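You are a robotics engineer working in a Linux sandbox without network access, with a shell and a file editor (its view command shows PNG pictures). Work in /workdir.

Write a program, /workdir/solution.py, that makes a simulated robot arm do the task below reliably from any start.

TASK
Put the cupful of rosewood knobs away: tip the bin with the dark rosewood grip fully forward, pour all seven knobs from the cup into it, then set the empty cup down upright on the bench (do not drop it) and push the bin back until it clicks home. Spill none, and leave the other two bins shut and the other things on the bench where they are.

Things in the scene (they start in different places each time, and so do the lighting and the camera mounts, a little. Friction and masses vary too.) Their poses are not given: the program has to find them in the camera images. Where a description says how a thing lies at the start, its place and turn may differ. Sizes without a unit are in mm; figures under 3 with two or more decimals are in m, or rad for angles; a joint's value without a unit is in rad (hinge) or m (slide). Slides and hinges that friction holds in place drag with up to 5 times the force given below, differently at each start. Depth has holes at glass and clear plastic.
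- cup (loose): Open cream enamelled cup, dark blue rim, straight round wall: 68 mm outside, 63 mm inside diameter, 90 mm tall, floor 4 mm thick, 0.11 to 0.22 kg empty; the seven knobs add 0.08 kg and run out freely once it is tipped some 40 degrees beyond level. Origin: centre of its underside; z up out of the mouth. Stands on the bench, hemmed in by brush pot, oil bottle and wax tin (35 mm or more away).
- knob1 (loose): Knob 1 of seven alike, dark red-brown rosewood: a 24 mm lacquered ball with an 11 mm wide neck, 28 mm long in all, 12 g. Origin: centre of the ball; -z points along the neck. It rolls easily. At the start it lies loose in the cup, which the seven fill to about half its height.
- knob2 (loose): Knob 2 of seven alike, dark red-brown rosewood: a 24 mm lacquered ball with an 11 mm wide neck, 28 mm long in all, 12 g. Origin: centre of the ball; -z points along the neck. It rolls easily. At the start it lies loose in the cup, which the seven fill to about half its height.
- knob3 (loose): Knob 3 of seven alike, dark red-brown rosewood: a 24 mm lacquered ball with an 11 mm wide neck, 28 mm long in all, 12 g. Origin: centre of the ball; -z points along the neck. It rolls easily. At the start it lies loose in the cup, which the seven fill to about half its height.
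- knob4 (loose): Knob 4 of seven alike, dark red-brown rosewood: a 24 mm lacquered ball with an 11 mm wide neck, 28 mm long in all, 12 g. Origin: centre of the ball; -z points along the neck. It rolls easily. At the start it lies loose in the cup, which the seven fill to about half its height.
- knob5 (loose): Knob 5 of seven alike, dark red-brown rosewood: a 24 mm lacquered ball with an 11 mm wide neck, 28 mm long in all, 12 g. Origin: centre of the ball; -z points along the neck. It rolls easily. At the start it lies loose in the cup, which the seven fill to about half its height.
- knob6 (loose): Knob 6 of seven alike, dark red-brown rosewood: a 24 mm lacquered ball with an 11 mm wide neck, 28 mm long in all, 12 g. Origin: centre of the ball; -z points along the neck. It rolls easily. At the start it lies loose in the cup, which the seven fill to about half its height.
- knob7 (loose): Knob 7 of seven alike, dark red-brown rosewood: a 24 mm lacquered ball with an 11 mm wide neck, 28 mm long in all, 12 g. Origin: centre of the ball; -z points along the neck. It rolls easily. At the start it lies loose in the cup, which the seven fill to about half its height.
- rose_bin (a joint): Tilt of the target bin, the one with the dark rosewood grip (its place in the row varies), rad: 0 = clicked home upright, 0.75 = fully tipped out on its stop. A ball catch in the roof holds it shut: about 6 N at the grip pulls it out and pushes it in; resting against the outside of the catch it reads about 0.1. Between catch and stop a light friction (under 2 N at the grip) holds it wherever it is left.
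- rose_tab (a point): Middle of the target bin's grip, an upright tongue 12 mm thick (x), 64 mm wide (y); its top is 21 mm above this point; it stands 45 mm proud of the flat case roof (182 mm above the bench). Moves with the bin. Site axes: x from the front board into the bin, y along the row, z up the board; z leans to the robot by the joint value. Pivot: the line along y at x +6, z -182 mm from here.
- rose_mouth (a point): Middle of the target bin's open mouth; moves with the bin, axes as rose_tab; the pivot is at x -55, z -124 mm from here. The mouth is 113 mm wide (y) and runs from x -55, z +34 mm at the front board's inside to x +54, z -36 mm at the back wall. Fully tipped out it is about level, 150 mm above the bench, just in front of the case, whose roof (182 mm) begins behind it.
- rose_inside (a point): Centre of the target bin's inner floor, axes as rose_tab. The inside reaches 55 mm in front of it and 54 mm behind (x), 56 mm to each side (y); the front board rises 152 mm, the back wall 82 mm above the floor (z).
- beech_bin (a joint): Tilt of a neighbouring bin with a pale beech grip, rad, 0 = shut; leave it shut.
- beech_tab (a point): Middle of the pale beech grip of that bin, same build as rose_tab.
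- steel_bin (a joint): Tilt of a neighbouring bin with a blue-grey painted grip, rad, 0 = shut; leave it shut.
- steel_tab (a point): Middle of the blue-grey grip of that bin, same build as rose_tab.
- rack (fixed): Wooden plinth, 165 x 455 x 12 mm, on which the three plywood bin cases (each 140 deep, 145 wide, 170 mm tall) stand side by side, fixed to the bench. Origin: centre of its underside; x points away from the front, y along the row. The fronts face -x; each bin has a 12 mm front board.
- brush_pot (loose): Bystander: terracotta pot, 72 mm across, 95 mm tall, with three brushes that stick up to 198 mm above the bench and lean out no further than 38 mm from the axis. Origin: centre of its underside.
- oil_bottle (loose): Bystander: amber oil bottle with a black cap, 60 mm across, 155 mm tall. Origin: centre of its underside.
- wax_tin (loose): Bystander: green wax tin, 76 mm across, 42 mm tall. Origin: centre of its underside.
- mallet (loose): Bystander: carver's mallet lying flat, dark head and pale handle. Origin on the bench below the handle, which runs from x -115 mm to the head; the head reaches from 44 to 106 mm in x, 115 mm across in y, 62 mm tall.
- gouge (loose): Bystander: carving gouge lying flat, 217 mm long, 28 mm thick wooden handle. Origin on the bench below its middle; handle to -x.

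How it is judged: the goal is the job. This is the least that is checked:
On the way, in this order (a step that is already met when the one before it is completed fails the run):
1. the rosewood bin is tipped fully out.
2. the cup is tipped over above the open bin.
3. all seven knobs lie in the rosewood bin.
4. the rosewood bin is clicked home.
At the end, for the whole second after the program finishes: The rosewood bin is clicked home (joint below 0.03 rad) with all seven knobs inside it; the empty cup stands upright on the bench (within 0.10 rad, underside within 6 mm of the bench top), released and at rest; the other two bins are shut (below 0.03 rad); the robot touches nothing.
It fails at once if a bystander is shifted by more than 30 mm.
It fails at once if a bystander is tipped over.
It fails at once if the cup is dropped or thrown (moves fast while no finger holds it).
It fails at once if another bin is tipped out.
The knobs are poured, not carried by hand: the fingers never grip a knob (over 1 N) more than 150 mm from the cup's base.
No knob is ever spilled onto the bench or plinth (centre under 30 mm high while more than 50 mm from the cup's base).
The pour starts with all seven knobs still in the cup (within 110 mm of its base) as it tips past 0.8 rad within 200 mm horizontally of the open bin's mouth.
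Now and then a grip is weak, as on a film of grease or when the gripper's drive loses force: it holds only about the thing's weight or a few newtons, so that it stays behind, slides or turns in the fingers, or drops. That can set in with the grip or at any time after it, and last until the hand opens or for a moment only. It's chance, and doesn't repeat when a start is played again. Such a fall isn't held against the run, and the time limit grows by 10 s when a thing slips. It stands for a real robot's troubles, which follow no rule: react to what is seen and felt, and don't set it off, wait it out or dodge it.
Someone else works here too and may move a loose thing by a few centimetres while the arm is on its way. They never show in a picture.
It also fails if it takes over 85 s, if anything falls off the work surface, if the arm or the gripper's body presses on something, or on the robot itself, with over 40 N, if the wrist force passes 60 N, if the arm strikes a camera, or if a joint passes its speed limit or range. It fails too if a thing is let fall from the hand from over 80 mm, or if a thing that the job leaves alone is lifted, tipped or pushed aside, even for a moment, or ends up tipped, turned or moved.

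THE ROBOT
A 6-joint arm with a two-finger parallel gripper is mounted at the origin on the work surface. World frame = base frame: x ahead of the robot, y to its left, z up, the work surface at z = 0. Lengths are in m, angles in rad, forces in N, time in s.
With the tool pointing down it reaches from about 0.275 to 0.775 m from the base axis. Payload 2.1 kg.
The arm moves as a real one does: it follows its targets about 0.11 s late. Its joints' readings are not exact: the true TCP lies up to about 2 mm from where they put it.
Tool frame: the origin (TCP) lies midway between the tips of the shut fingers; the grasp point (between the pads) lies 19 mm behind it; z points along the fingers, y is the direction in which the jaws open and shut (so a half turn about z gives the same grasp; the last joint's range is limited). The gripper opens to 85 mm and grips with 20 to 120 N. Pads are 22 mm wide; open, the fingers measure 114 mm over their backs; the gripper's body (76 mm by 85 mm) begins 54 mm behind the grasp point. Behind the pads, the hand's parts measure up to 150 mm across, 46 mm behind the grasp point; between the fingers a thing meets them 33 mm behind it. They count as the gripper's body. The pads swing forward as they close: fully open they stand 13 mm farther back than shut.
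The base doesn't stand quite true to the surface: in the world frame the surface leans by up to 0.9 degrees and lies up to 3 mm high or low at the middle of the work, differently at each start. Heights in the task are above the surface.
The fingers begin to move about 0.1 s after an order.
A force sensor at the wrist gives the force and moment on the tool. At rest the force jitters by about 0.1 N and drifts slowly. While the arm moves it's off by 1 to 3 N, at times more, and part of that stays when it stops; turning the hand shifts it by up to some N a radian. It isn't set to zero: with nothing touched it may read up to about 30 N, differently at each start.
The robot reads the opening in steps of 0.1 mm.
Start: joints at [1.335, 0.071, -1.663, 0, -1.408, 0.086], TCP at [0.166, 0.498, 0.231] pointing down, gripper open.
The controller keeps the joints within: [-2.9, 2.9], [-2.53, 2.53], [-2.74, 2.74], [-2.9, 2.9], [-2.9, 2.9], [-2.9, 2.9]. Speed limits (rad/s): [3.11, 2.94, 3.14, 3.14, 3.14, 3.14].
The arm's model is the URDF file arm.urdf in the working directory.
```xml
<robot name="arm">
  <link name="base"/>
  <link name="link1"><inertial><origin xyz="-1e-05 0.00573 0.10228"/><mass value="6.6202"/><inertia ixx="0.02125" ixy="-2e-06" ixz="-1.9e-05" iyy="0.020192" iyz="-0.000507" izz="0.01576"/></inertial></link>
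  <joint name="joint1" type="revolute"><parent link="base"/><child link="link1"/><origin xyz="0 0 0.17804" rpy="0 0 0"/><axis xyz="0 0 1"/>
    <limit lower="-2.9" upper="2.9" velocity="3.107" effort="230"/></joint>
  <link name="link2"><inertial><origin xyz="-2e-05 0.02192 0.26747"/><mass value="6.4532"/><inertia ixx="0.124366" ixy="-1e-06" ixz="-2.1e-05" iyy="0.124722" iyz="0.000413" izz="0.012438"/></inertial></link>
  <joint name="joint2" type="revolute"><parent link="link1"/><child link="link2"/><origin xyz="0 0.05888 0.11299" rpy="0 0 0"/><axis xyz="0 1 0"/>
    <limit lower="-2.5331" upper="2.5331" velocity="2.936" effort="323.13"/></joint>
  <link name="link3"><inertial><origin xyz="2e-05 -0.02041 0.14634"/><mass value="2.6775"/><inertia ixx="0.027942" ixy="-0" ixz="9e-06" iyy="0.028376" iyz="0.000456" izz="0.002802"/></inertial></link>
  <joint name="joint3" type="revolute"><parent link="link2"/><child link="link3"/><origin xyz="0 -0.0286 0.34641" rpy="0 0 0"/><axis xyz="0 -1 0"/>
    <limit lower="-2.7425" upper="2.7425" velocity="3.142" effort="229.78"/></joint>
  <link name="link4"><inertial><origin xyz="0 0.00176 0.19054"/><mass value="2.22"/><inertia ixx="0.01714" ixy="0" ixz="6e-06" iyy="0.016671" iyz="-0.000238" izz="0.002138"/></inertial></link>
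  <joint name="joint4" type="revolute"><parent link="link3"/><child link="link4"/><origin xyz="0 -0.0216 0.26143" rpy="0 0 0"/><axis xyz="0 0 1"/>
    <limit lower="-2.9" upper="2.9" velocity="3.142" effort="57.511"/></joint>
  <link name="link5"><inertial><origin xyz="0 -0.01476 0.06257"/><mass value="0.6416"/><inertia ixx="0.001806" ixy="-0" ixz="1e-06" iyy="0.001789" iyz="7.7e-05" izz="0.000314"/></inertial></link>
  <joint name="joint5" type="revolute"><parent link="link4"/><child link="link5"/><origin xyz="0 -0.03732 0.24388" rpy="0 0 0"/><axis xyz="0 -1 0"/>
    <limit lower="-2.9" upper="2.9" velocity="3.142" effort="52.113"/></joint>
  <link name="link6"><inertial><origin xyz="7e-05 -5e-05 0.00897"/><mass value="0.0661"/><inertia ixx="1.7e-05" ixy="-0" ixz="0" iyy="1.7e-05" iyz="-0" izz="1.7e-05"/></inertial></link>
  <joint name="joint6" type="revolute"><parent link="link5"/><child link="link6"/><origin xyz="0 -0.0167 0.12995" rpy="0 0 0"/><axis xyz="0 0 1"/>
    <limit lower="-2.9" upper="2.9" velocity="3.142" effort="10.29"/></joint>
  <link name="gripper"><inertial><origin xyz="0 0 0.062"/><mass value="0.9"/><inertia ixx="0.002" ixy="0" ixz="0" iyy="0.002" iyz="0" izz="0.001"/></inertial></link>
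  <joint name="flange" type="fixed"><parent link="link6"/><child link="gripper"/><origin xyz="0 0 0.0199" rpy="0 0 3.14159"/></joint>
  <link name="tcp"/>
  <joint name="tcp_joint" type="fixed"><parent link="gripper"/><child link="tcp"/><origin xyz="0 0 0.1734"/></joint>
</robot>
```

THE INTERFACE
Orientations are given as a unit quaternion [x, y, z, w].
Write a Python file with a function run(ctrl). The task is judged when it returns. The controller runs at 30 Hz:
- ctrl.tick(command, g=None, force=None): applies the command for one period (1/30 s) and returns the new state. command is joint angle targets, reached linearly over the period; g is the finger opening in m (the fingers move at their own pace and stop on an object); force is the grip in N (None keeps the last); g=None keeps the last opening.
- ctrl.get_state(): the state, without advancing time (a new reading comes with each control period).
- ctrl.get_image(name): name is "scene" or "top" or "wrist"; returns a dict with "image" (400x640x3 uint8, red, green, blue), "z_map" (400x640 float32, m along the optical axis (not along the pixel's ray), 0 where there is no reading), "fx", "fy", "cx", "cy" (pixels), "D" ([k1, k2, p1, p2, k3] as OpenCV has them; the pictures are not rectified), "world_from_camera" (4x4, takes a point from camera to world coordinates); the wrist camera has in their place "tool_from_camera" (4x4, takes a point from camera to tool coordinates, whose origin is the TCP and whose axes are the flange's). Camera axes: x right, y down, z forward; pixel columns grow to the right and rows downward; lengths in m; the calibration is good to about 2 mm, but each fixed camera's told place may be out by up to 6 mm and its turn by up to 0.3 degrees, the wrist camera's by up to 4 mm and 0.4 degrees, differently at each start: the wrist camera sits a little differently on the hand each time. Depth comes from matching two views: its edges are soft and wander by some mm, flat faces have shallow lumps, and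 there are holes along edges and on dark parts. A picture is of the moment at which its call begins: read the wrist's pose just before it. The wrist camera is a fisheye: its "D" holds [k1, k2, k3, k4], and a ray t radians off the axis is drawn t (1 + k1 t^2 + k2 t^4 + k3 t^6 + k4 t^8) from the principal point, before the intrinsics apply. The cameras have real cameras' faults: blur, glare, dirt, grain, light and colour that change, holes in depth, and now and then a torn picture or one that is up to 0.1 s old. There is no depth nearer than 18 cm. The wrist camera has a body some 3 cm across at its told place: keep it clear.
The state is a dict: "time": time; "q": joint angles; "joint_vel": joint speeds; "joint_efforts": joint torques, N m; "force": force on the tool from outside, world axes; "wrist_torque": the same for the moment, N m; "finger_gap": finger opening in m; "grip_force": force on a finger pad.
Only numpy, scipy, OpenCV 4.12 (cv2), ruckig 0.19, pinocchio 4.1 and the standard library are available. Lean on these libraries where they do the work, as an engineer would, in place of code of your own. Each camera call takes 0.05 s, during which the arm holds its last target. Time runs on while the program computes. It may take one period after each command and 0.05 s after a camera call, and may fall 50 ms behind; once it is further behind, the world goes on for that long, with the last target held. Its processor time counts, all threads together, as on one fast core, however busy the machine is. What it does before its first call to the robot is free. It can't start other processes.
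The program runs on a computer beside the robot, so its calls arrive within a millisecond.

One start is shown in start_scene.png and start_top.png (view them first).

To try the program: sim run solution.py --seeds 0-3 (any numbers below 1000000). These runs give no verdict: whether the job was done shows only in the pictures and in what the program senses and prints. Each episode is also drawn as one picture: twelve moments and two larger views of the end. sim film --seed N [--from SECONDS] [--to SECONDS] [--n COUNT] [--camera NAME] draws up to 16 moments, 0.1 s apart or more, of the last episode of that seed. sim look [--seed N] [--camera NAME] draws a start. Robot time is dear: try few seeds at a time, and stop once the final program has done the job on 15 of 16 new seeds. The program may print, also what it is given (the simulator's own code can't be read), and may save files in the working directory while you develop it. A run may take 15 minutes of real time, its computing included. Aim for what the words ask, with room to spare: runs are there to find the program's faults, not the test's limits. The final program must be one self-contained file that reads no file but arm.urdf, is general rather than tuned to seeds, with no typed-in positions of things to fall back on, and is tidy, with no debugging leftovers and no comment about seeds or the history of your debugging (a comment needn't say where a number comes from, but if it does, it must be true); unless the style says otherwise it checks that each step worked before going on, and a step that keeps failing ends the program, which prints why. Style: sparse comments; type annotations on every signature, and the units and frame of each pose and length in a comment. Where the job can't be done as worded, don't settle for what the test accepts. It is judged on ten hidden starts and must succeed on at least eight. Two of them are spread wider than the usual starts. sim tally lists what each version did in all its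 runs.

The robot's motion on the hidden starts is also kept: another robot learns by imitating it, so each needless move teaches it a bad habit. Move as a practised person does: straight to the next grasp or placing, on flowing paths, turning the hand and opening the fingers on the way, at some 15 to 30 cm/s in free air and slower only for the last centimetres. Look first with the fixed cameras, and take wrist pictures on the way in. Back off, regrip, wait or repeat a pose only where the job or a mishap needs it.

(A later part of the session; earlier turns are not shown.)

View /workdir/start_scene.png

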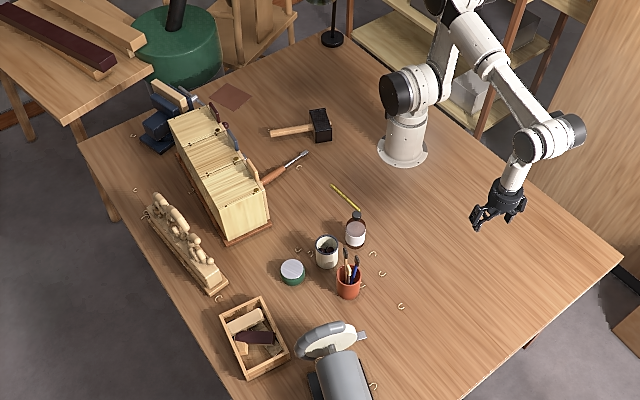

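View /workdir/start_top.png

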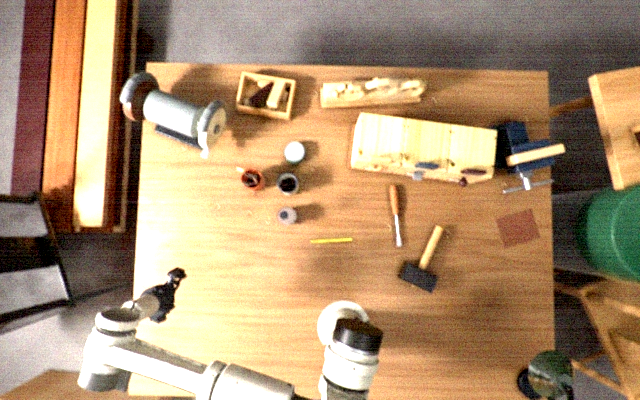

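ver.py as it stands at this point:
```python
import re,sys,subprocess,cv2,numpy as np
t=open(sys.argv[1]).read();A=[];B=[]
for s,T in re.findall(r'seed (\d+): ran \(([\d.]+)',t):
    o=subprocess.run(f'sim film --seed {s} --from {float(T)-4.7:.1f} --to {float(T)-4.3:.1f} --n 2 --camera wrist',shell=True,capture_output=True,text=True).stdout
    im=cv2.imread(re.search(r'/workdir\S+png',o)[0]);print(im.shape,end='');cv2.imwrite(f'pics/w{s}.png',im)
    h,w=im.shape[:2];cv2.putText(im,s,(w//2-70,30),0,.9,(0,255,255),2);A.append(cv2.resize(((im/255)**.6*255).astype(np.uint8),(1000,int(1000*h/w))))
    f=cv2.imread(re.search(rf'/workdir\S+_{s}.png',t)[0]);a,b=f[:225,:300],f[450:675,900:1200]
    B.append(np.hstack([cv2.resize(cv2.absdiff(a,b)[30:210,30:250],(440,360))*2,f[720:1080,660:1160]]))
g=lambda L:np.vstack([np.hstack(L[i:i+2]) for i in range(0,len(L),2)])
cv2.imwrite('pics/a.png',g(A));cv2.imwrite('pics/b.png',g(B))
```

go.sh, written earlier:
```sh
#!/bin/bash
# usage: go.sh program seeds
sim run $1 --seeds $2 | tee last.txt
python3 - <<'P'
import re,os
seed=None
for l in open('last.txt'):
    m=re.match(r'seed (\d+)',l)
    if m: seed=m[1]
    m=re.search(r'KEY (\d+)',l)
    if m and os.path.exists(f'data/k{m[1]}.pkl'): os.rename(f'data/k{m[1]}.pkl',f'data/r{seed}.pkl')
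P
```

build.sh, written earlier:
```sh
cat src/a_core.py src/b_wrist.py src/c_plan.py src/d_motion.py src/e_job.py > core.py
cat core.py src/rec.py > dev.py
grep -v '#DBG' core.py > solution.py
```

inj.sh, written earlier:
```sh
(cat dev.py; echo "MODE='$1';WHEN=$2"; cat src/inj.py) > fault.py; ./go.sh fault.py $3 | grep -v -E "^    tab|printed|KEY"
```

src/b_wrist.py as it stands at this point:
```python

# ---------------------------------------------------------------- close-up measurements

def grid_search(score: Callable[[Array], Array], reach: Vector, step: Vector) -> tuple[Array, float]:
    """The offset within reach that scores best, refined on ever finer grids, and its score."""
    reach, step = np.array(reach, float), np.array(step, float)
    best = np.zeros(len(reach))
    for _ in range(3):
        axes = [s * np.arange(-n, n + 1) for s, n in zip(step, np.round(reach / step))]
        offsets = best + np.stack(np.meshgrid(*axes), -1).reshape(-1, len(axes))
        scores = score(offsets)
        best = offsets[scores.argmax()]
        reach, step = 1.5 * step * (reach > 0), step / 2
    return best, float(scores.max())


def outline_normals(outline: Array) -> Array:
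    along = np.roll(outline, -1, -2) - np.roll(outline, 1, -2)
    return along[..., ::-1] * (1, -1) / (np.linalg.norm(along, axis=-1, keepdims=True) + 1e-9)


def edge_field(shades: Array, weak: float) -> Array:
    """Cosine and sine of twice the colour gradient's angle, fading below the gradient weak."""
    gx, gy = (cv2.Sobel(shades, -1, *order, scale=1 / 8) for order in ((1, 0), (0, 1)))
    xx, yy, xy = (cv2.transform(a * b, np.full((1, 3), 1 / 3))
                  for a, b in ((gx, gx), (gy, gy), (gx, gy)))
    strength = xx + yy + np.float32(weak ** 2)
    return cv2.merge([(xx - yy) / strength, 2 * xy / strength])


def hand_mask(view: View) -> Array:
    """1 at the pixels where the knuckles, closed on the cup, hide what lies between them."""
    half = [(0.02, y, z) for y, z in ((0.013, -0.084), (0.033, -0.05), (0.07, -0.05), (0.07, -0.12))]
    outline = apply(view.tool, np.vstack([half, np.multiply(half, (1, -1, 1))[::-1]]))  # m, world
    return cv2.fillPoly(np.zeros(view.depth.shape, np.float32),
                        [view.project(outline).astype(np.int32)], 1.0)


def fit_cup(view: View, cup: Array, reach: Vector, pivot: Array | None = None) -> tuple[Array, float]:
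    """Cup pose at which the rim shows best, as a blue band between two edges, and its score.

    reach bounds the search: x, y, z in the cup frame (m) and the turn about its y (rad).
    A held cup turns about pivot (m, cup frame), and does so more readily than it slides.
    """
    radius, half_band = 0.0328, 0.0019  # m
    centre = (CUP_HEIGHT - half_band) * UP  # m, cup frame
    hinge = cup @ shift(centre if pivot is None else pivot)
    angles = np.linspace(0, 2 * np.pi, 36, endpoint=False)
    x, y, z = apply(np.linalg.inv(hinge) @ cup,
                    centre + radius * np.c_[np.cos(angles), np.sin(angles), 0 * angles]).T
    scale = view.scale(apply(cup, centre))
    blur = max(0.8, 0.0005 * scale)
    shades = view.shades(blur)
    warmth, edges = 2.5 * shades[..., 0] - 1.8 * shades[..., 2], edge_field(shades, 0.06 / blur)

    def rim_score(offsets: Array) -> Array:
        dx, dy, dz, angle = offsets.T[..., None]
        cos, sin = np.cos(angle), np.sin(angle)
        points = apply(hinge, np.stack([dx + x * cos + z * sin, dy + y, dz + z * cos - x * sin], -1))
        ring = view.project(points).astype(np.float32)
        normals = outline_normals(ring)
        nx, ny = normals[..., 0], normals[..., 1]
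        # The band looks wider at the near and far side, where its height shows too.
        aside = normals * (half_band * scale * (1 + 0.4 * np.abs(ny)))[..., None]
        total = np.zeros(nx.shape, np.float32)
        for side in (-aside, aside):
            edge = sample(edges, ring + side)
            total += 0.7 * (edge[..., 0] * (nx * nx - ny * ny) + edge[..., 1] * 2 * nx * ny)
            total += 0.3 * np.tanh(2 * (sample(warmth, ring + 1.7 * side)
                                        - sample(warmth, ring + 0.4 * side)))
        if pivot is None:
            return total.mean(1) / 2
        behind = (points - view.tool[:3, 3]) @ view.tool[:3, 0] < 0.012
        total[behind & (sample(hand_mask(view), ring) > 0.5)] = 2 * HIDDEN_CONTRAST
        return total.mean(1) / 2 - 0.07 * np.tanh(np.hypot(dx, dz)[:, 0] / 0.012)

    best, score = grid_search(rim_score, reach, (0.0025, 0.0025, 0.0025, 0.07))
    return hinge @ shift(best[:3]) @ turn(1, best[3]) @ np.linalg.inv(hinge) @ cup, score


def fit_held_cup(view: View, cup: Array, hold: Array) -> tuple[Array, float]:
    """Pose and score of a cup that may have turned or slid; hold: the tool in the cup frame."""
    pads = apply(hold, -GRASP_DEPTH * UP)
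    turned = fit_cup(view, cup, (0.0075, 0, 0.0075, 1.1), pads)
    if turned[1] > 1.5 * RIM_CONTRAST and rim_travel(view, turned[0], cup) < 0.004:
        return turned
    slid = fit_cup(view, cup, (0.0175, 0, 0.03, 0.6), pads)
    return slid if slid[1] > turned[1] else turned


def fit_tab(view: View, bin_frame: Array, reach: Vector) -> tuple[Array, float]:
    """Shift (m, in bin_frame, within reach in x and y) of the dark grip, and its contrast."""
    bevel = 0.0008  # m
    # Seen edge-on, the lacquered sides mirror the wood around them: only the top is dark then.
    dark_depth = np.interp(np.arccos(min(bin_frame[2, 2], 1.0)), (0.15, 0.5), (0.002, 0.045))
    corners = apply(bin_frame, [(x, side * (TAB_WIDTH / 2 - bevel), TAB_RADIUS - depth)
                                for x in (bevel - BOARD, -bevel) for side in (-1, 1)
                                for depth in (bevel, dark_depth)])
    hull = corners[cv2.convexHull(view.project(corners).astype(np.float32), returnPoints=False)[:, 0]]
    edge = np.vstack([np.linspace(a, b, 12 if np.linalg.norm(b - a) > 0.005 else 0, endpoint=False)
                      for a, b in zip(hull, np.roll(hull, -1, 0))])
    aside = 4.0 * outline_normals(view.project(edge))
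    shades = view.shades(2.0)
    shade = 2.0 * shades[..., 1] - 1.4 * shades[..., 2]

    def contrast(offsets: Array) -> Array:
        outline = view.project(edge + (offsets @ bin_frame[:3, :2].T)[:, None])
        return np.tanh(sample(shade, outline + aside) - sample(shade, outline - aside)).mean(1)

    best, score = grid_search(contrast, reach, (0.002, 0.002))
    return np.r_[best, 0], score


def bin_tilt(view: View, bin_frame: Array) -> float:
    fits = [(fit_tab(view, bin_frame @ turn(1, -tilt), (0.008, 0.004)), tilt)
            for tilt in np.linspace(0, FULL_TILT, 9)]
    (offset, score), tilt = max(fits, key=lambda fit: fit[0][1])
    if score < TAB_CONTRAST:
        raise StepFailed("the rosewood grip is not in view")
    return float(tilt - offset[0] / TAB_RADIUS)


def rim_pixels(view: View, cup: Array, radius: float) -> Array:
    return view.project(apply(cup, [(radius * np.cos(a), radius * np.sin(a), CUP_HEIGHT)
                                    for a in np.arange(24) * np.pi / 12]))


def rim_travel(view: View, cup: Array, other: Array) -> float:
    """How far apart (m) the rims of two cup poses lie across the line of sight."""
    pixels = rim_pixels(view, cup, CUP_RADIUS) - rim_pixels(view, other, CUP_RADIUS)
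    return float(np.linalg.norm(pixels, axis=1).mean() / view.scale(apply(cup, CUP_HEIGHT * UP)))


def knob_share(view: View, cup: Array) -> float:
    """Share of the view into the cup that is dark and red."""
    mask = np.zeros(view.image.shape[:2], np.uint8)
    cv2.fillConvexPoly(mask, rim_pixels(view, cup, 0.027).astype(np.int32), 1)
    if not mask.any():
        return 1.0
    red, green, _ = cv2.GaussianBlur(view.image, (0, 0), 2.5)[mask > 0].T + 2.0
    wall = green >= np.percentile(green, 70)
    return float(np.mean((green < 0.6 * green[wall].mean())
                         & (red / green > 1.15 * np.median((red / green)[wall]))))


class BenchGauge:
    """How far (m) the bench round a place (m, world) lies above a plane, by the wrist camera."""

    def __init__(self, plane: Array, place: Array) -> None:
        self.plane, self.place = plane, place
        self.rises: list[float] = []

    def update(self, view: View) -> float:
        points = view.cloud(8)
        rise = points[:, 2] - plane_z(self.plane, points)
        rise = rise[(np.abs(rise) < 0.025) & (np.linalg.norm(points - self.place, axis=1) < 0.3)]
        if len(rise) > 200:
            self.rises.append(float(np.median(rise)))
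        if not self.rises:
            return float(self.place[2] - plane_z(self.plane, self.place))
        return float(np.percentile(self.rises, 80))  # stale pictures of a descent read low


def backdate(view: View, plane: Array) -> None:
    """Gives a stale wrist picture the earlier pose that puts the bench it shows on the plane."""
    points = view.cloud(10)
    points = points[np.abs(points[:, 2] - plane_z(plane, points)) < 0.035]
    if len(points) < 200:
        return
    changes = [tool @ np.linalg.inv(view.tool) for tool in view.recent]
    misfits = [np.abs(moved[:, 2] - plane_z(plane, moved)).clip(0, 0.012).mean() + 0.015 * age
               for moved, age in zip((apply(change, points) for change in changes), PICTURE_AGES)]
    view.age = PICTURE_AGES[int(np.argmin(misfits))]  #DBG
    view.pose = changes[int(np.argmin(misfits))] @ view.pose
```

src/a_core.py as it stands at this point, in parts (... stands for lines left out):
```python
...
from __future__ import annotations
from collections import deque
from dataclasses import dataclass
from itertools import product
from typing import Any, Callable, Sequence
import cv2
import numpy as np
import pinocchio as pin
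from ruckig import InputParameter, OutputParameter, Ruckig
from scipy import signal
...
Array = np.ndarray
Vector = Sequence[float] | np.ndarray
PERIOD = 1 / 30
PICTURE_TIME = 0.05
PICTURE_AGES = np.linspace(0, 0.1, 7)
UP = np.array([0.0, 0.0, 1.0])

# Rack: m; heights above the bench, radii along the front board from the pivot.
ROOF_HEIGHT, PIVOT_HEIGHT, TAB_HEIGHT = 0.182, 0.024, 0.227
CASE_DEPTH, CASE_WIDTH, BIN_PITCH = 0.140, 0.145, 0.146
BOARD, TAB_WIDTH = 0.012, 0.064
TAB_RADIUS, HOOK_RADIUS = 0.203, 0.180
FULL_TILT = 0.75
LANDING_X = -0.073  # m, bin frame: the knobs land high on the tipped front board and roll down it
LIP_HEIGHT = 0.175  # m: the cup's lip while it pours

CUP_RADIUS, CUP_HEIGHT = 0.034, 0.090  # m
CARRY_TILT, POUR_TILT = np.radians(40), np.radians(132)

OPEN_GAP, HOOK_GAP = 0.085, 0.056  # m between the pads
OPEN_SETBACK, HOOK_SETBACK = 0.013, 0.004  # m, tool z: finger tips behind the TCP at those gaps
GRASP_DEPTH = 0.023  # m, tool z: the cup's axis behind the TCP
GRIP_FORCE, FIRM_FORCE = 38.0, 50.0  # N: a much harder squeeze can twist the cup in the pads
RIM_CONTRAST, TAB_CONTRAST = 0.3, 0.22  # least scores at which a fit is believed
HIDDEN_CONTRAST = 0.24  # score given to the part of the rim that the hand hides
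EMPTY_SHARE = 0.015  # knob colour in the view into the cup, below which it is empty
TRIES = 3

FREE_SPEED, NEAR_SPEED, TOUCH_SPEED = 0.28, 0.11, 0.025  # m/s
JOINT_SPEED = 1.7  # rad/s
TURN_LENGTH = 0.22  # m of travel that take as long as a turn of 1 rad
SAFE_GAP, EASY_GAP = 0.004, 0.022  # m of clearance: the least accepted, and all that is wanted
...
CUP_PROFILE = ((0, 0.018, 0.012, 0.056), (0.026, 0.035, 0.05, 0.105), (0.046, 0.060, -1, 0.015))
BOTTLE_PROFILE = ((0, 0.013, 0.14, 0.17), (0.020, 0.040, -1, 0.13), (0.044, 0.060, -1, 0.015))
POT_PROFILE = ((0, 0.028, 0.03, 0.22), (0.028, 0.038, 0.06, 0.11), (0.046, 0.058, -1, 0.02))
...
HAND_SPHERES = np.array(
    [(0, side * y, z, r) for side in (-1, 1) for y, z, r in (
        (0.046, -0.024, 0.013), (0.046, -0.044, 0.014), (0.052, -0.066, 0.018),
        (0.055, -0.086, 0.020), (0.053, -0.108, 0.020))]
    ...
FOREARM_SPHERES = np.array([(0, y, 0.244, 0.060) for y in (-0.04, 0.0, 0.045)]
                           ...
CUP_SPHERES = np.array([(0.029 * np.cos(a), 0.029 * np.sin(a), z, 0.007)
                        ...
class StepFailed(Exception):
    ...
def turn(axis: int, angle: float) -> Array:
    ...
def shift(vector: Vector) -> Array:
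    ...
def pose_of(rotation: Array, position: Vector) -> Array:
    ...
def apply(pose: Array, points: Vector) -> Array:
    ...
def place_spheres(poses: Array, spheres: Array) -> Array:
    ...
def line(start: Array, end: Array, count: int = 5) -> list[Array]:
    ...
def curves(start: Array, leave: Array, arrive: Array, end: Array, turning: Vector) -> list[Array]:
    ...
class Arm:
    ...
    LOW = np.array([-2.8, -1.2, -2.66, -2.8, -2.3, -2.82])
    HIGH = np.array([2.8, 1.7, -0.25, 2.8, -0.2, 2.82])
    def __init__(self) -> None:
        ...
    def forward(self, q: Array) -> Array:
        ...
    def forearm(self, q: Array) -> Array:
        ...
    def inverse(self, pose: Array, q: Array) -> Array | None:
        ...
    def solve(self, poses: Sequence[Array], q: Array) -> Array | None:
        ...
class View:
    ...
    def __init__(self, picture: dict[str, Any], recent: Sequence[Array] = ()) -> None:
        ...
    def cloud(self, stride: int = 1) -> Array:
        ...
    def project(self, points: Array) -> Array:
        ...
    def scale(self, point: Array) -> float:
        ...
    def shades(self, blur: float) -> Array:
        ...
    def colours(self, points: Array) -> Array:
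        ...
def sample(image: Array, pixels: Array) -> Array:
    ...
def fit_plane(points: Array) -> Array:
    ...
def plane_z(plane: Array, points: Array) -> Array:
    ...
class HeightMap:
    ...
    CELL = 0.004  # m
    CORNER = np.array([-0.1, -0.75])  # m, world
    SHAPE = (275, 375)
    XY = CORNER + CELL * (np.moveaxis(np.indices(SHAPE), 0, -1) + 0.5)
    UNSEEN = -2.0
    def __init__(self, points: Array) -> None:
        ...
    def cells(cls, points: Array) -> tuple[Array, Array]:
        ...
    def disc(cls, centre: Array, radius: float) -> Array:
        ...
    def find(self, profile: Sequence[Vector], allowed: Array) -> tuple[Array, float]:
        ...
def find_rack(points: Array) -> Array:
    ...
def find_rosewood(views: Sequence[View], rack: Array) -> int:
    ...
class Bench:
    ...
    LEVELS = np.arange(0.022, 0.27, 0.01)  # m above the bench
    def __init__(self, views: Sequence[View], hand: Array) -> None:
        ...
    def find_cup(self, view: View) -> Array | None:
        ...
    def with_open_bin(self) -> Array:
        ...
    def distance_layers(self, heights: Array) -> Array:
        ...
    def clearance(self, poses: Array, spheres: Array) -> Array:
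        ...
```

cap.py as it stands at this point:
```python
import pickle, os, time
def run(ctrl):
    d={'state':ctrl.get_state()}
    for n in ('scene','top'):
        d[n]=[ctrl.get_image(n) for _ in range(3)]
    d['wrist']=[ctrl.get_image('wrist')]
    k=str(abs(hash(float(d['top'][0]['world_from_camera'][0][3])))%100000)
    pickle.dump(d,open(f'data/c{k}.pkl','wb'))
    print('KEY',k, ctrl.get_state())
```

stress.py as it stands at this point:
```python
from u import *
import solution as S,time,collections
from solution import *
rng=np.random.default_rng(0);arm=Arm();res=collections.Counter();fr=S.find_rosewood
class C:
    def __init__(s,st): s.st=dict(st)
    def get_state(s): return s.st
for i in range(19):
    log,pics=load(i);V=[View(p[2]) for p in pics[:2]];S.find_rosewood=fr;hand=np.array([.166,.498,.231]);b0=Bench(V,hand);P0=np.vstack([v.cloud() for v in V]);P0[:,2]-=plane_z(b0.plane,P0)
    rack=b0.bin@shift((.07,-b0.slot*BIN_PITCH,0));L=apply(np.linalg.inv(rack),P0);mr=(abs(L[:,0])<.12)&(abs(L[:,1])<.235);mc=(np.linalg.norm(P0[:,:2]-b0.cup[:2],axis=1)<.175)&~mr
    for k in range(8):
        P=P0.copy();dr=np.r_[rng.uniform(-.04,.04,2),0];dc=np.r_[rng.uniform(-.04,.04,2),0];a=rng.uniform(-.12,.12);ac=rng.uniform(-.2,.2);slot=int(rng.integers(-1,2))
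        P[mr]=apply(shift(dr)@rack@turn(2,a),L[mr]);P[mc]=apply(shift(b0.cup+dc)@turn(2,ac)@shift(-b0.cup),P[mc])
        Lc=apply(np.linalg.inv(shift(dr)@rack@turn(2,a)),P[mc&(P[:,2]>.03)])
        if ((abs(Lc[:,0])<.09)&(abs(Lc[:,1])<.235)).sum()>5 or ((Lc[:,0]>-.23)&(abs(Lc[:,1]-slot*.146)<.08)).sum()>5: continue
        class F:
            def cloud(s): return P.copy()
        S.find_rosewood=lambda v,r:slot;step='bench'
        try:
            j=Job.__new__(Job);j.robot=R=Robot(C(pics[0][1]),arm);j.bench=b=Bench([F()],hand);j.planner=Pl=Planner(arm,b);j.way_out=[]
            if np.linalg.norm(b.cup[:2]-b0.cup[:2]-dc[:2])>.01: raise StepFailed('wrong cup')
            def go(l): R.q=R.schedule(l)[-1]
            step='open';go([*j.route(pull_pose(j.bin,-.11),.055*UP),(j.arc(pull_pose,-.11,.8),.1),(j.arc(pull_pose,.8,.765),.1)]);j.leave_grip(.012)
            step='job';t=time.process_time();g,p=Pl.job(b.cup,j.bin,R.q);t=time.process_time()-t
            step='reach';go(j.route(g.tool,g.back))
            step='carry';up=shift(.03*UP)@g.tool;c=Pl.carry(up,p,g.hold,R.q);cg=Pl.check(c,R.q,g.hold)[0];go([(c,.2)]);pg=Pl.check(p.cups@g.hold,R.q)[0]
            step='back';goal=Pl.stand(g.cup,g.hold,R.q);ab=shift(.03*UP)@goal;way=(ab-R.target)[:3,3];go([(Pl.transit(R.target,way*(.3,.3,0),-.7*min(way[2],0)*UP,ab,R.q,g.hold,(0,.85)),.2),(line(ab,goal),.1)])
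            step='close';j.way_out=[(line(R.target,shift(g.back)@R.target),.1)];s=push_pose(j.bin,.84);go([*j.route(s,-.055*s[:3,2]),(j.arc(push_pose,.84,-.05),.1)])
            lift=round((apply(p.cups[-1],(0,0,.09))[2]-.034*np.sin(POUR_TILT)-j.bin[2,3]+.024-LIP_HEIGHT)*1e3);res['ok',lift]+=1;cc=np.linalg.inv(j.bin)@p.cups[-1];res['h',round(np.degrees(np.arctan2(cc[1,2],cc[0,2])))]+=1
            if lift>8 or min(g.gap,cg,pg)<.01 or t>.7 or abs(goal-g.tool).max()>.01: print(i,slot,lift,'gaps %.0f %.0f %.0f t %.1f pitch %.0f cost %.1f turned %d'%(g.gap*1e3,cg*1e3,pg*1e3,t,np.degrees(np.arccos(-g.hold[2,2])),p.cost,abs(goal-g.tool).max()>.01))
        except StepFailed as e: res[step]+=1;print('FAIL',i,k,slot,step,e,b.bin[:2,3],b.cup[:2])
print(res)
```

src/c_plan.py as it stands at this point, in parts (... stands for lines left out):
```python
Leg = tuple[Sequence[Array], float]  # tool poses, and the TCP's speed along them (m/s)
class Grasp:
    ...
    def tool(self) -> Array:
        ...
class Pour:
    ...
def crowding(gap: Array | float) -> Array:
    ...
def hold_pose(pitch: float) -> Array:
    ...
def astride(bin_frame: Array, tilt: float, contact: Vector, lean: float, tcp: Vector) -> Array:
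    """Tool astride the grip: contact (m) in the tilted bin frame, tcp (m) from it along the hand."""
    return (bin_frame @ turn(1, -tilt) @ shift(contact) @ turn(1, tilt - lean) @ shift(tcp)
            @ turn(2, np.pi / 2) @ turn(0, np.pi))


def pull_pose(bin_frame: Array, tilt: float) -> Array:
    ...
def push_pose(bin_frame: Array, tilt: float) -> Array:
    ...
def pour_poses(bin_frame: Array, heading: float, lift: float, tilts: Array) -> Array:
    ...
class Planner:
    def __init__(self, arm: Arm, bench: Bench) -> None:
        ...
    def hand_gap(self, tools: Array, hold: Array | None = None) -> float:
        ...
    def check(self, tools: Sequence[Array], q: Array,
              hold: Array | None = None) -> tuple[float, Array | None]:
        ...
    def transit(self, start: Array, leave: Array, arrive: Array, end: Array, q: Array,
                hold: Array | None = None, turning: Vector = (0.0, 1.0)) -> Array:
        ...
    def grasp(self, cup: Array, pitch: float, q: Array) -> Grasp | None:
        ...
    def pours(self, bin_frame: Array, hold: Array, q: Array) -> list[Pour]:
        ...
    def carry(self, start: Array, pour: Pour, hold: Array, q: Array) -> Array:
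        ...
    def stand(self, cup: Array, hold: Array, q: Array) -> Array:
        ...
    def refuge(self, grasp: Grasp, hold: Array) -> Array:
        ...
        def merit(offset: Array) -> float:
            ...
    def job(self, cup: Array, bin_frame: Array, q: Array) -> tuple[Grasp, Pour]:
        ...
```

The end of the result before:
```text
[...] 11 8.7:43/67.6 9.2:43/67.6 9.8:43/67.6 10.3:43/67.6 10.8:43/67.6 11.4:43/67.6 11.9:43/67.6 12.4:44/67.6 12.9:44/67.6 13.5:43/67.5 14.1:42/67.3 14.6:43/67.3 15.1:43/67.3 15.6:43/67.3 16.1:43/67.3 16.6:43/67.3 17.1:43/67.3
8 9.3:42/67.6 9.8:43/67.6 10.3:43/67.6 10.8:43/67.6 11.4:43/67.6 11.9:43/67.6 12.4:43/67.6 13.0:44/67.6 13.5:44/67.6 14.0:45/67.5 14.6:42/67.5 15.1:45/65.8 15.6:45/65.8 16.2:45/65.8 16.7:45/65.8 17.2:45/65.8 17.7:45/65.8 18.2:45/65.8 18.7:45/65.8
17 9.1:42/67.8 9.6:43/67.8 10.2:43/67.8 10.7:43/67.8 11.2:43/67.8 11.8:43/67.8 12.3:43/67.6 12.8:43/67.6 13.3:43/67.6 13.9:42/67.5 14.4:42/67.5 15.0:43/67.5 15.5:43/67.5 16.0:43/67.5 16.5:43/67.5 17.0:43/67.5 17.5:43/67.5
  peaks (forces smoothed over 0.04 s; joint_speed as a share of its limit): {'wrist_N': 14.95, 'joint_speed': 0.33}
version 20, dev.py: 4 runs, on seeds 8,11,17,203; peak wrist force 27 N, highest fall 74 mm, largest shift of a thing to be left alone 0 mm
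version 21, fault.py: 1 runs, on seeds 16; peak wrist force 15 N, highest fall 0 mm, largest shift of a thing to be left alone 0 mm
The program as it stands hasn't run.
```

```bash
cd /workdir; grep -v "  cup 0" last.txt; cat inj.sh
```

```text
seed 16: stopped at 8.71 s: the program stopped with an error, or used up its computing time (8.71 s, 0.24 s of it while the program computed)
  peaks (forces smoothed over 0.04 s; joint_speed as a share of its limit): {'wrist_N': 14.95, 'joint_speed': 0.33}
  printed:
    Traceback (most recent call last):
      File "/workdir/fault.py", line 1301, in run
        _run2(_Inj(ctrl))
        ~~~~~^^^^^^^^^^^^
      File "/workdir/fault.py", line 1258, in run
        try: _run(r)
             ~~~~^^^
      File "/workdir/fault.py", line 1242, in run
        Job(ctrl).do()
        ~~~~~~~~~~~~^^
      File "/workdir/fault.py", line 1231, in do
        self.take_cup()
        ~~~~~~~~~~~~~^^
      File "/workdir/fault.py", line 1095, in take_cup
        robot.fingers(0.0)
        ~~~~~~~~~~~~~^^^^^
      File "/workdir/fault.py", line 824, in fingers
        self.tick(gap)
        ~~~~~~~~~^^^^^
      File "/workdir/fault.py", line 804, in tick
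        self.state = self.ctrl.tick(self.q, gap, self.squeeze)
                     ~~~~~~~~~~~~~~^^^^^^^^^^^^^^^^^^^^^^^^^^^
      File "/workdir/fault.py", line 1253, in tick
        st=s.c.tick(q,g,force);s.log.append((np.array(q),g,st));return st
      File "/workdir/fault.py", line 1275, in tick
        if s.t0 and not s.over and st['time']>=s.t0+WHEN:
                                               ~~~~^~~~~
    TypeError: unsupported operand type(s) for +: 'float' and 'tuple'
    tab [1.5 4.5 0. ] 0.55 [2.4 1.9 1.6 1.5]
    tab [2. 4. 0.] 0.59 [2.4 1.9 1.6 1.5 1.4]
    tab [2. 4. 0.] 0.56 [2.4 1.9 1.6 1.5 1.4 1.5]
    open True 5.35 [-0.9 -0.1 -1.2]
    plan pitch 58.0 yaw 132.0 costs -0.0 1.4
    KEY 70400 T 8.71
seed 16 drawn, picture: /workdir/pics/film_66_16.png
1 run
(cat dev.py; echo "MODE='$1';WHEN=$2"; cat src/inj.py) > fault.py; ./go.sh fault.py $3 | grep -v -E "^    tab|printed|KEY"
```

```bash
cd /workdir; python3 - <<'E'
s=open('src/b_wrist.py').read()
s=s.replace("(0.0175, 0, 0.03, 0.6)","(0.015, 0, 0.035, 0.2)").replace("slid[1] > turned[1] else","slid[1] > turned[1] + 0.05 else").replace("- 0.07 * np.tanh(np.hypot","- 0.1 * np.tanh(np.hypot")
open('src/b_wrist.py','w').write(s)
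E
sed -i 's/LANDING_X = -0.073/LANDING_X = -0.076/' src/a_core.py; sed -i "s/if s.t0 and not s.over and st/if MODE!='turned' and s.t0 and not s.over and st/" src/inj.py; sh build.sh
P="^seed.*ran|peaks|TRUE|hold|grip|SLIP|down|released|Done|Stopped|Error"; sh inj.sh turned "(.7,0,.006)" 16 | grep -E "$P"; sh inj.sh stay 0 13 | grep -E "$P"; sim tally | tail -3
```

```text
seed 16: ran (33.58 s, 0.38 s of it while the program computed)
  peaks (forces smoothed over 0.04 s; joint_speed as a share of its limit): {'wrist_N': 22.67, 'joint_speed': 0.46}
    grip 9.075 0.06789999999999999 42.5 [ 1.9  1.2 -0.6] 0.79
    TRUE pitch 17.892954874897637 0.06831999999999999 38.90596255660057
    SLIP 12.125 (16.4, 0.44) [ 0.035 -0.    -0.004  0.    -0.612 -0.   ] 43.26199151056926
    hold 23.0 [ 3.  0. 64.] [(16.4, 0.44)]
    down False True 13.675 [0.  0.1 5.1] maxslip 16.4 minscore 0.44
    released [-7.2  6.1] 0.64 0.324
    grip 16.025 0.06748 55.7 [ 2.5  1.2 -5.6] 0.78
    hold 58.0 [ 0.  0. 60.] [(1.1, 0.62), (1.1, 0.62)]
    down False True 25.875 [0.3 0.2 2.5] maxslip 16.4 minscore 0.44
    released [-4.3  2.9] 0.53 0.0
    Done: the cup is empty and standing, and the bin is shut.
seed 13: ran (27.67 s, 0.36 s of it while the program computed)
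  peaks (forces smoothed over 0.04 s; joint_speed as a share of its limit): {'wrist_N': 25.99, 'joint_speed': 0.5}
    grip 9.0833 0.06943999999999999 80.0 [-0.  -0.6  0. ] 0.82
    SLIP 9.6 (6.7, 0.56) [-0.004 -0.    -0.012 -0.     0.052  0.   ] 80.0
    SLIP 9.9833 (13.4, 0.52) [ 0.008 -0.    -0.029 -0.    -0.035 -0.   ] 80.0
    hold 59.0 [ -4.   0. 101.] [(6.7, 0.56), (13.4, 0.52)]
    released [1.2 0. ] 0.72 0.317
    grip 11.5333 0.0658 55.0 [ 1.9 -1.2 -1.9] 0.83
    hold 53.0 [ 0. -0. 60.] [(2.0, 0.72), (2.0, 0.72)]
    down False True 20.55 [ 0.5 -0.   0.6] maxslip 13.4 minscore 0.52
    released [2.5 0.6] 0.84 0.0
    Done: the cup is empty and standing, and the bin is shut.
version 22, fault.py: 1 runs, on seeds 16; peak wrist force 23 N, highest fall 56 mm, largest shift of a thing to be left alone 0 mm
version 23, fault.py: 1 runs, on seeds 13; peak wrist force 26 N, highest fall 58 mm, largest shift of a thing to be left alone 0 mm
The program as it stands hasn't run.
```

```bash
cd /workdir; grep -n -i -E "dbg|seed" solution.py; sim run solution.py --seeds 300-307 | tee f1.txt | grep -v -E "printed|drawn"; sim tally | tail -1; python3 ver.py f1.txt
```

View /workdir/pics/b.png

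```text
seed 300: ran (25.82 s, 0.27 s of it while the program computed)
  peaks (forces smoothed over 0.04 s; joint_speed as a share of its limit): {'wrist_N': 22.38, 'joint_speed': 0.49}
    Done: the cup is empty and standing, and the bin is shut.
seed 301: ran (27.44 s, 0.28 s of it while the program computed)
  peaks (forces smoothed over 0.04 s; joint_speed as a share of its limit): {'wrist_N': 21.46, 'joint_speed': 0.52}
    Done: the cup is empty and standing, and the bin is shut.
seed 302: ran (25.21 s, 0.28 s of it while the program computed)
  peaks (forces smoothed over 0.04 s; joint_speed as a share of its limit): {'wrist_N': 22.82, 'joint_speed': 0.48}
    Done: the cup is empty and standing, and the bin is shut.
seed 303: ran (26.88 s, 0.27 s of it while the program computed)
  peaks (forces smoothed over 0.04 s; joint_speed as a share of its limit): {'wrist_N': 21.73, 'joint_speed': 0.51}
    Done: the cup is empty and standing, and the bin is shut.
seed 304: ran (26.21 s, 0.26 s of it while the program computed)
  peaks (forces smoothed over 0.04 s; joint_speed as a share of its limit): {'wrist_N': 24.68, 'joint_speed': 0.52}
    Done: the cup is empty and standing, and the bin is shut.
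seed 305: ran (26.93 s, 0.23 s of it while the program computed)
  peaks (forces smoothed over 0.04 s; joint_speed as a share of its limit): {'wrist_N': 24.63, 'joint_speed': 0.52}
    Done: the cup is empty and standing, and the bin is shut.
seed 306: ran (25.22 s, 0.38 s of it while the program computed)
  peaks (forces smoothed over 0.04 s; joint_speed as a share of its limit): {'wrist_N': 17.47, 'joint_speed': 0.62}
    Stopped: there is no clear path for the arm.
seed 307: ran (24.42 s, 0.29 s of it while the program computed)
  peaks (forces smoothed over 0.04 s; joint_speed as a share of its limit): {'wrist_N': 23.44, 'joint_speed': 0.51}
    Done: the cup is empty and standing, and the bin is shut.
8 run
version 24, solution.py as it stands: 8 runs, on seeds 300-307; peak wrist force 25 N, highest fall 66 mm, largest shift of a thing to be left alone 0 mm
(450, 1200, 3)(450, 1200, 3)(450, 1200, 3)(450, 1200, 3)(450, 1200, 3)(450, 1200, 3)(450, 1200, 3)(450, 1200, 3)
```

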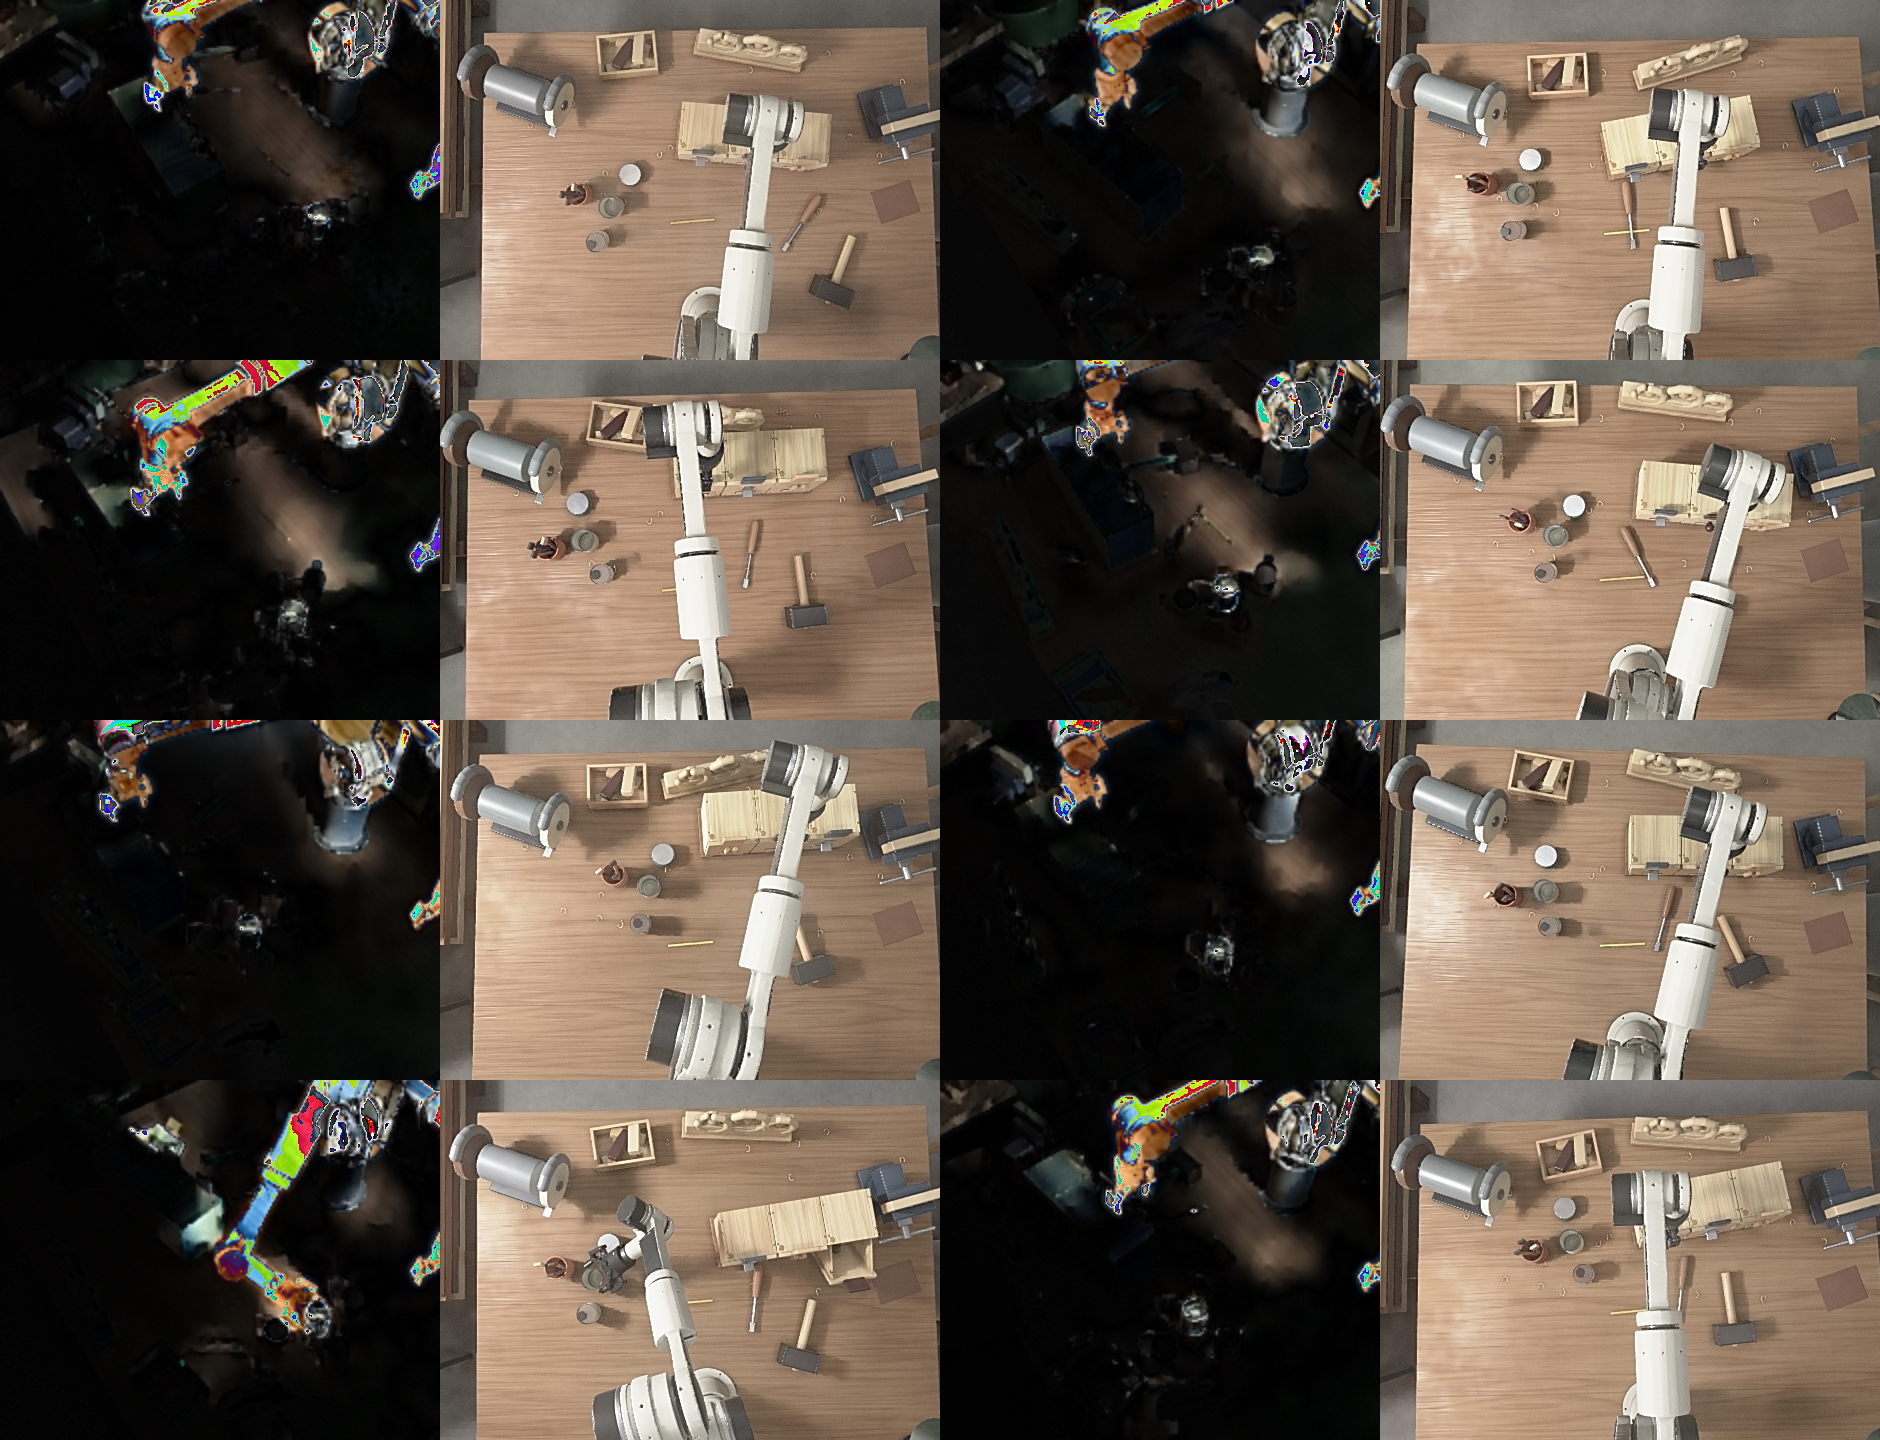

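```bash
cd /workdir; (cat core.py; printf 'def run(ctrl):\n    ctrl.get_image("top");ctrl.get_image("top")\n'; cat src/rec.py) > cap.py; ./go.sh cap.py 306,20-34 >/dev/null
sed -e 's/for i in range(19):/for i in [306,*range(20,35)]:/' -e 's/        P\[mr\]=apply/        if k==0: dr*=0;dc*=0;a=ac=0;slot=b0.slot\n&/' -e 's/b.bin\[:2,3\],b.cup\[:2\])$/b.bin[:2,3],b.cup[:2],BAD[-1:])/' -e 's/^class C:/BAD=[];oi=Arm.inverse\ndef ii(s,p,q):\n    r=oi(s,p,q)\n    if r is None or (r<s.LOW).any() or (r>s.HIGH).any(): BAD.append((r,p[:3,3]))\n    return r\nArm.inverse=ii\n&/' stress.py > stress2.py; OPENBLAS_NUM_THREADS=1 python3 stress2.py
```

```text
FAIL 306 5 -1 close there is no clear path for the arm [ 0.5188 -0.4113] [0.3777 0.3544] [(array([-0.9091,  0.1581, -1.6077,  0.319 , -1.3631, -2.8316]), array([ 0.3852, -0.4025,  0.211 ]))]
Traceback (most recent call last):
  File "/workdir/stress2.py", line 15, in <module>
    log,pics=load(i);V=[View(p[2]) for p in pics[:2]];S.find_rosewood=fr;hand=np.array([.166,.498,.231]);b0=Bench(V,hand);P0=np.vstack([v.cloud() for v in V]);P0[:,2]-=plane_z(b0.plane,P0)
             ~~~~^^^
  File "/workdir/u.py", line 23, in load
    log,pics=pickle.load(open(f'data/r{i}.pkl','rb'))
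                         ~~~~^^^^^^^^^^^^^^^^^^^^^^^
FileNotFoundError: [Errno 2] No such file or directory: 'data/r32.pkl'
```

```bash
cd /workdir; grep -E "^seed 3[1-4]|KEY" last.txt | tail -9; python3 - <<'E'
s=open('src/c_plan.py').read()
s=s.replace('''    return (bin_frame @ turn(1, -tilt) @ shift(contact) @ turn(1, tilt - lean) @ shift(tcp)
            @ turn(2, np.pi / 2) @ turn(0, np.pi))''','''    # At a bin far to the right, the hand stands a little askew to spare the last joint's range.
    x, y, _ = apply(bin_frame, (-0.14, 0, 0)) @ bin_frame[:3, :3]  # m, base to open grip, bin axes
    skew = np.clip(-np.arctan2(y, x) - 0.9, 0, 0.5)
    return (bin_frame @ turn(1, -tilt) @ shift(contact) @ turn(1, tilt - lean)
            @ shift((-np.sign(tcp[0]) * PAD_WIDTH / 2 * np.sin(skew), 0, 0)) @ turn(2, -skew)
            @ shift(tcp) @ turn(2, np.pi / 2) @ turn(0, np.pi))''')
open('src/c_plan.py','w').write(s)
s=open('src/a_core.py').read()
s=s.replace("GRASP_DEPTH =","PAD_WIDTH = 0.022  # m\nGRASP_DEPTH =")
open('src/a_core.py','w').write(s)
E
sh build.sh; sed -i 's/for i in \[306,\*range(20,35)\]:/import os\nfor i in [i for i in [306,306,306,*range(35)] if os.path.exists(f"data\/r{i}.pkl")]:/' stress2.py; OPENBLAS_NUM_THREADS=1 python3 stress2.py;  ./go.sh dev.py 306 | grep -v "  cup 0"
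```

```text
    KEY 51808 T 0
seed 31: ran (1.4 s)
    KEY 65856 T 0
seed 32: ran (1.4 s)
    KEY 79808 T 0
seed 33: ran (1.4 s)
    KEY 18080 T 0
seed 34: ran (1.4 s)
    KEY 51328 T 0
2 1 0 gaps 6 25 18 t 0.4 pitch 54 cost 1.8 turned 0
2 0 40 gaps 11 11 15 t 0.2 pitch 42 cost 12.3 turned 0
2 -1 0 gaps 6 6 22 t 0.4 pitch 58 cost 1.2 turned 0
2 1 40 gaps 20 10 6 t 0.1 pitch 34 cost 13.9 turned 0
4 -1 0 gaps 10 12 18 t 0.5 pitch 54 cost 1.5 turned 0
7 1 8 gaps 6 5 12 t 0.3 pitch 54 cost 4.0 turned 0
31 1 8 gaps 4 4 16 t 0.5 pitch 58 cost 2.7 turned 0
Counter({('h', 90): 261, ('ok', 0): 257, ('ok', 8): 24, ('h', 75): 14, ('h', -90): 4, ('ok', 40): 2, ('h', 135): 2, ('h', -75): 1, ('h', 105): 1})
seed 306: ran (32.15 s, 0.33 s of it while the program computed)
  peaks (forces smoothed over 0.04 s; joint_speed as a share of its limit): {'wrist_N': 21.66, 'joint_speed': 0.62}
  printed:
    tab [-5. -1.  0.] 0.3 [4.4 4.5 3.1 4.6]
    tab [-5.  -1.5  0. ] 0.31 [4.4 4.5 3.1 4.6 0.4]
    tab [-5.  -0.5  0. ] 0.3 [ 4.4  4.5  3.1  4.6  0.4 -2.9]
    open True 6.4917 [-1.4 -0.3 -1.4]
    plan pitch 58.0 yaw 120.0 costs -0.2 1.8
    grip 11.25 0.06692 42.2 [-0.6 -0.6  1.2] 0.74
    hold 58.0 [ 0.  0. 60.] [(1.3, 0.55), (1.3, 0.54)]
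    down False True 23.4333 [0.2 0.2 2.2] maxslip 1.3 minscore 0.41
    released [-1.9  3.2] 0.69 0.0
    close True 29.9167 [ 0.1  0.  -0.2]
    tilt 0.0
    Done: the cup is empty and standing, and the bin is shut.
    KEY 37216 T 30.72
seed 306 drawn, picture: /workdir/pics/film_93_306.png
1 run
```

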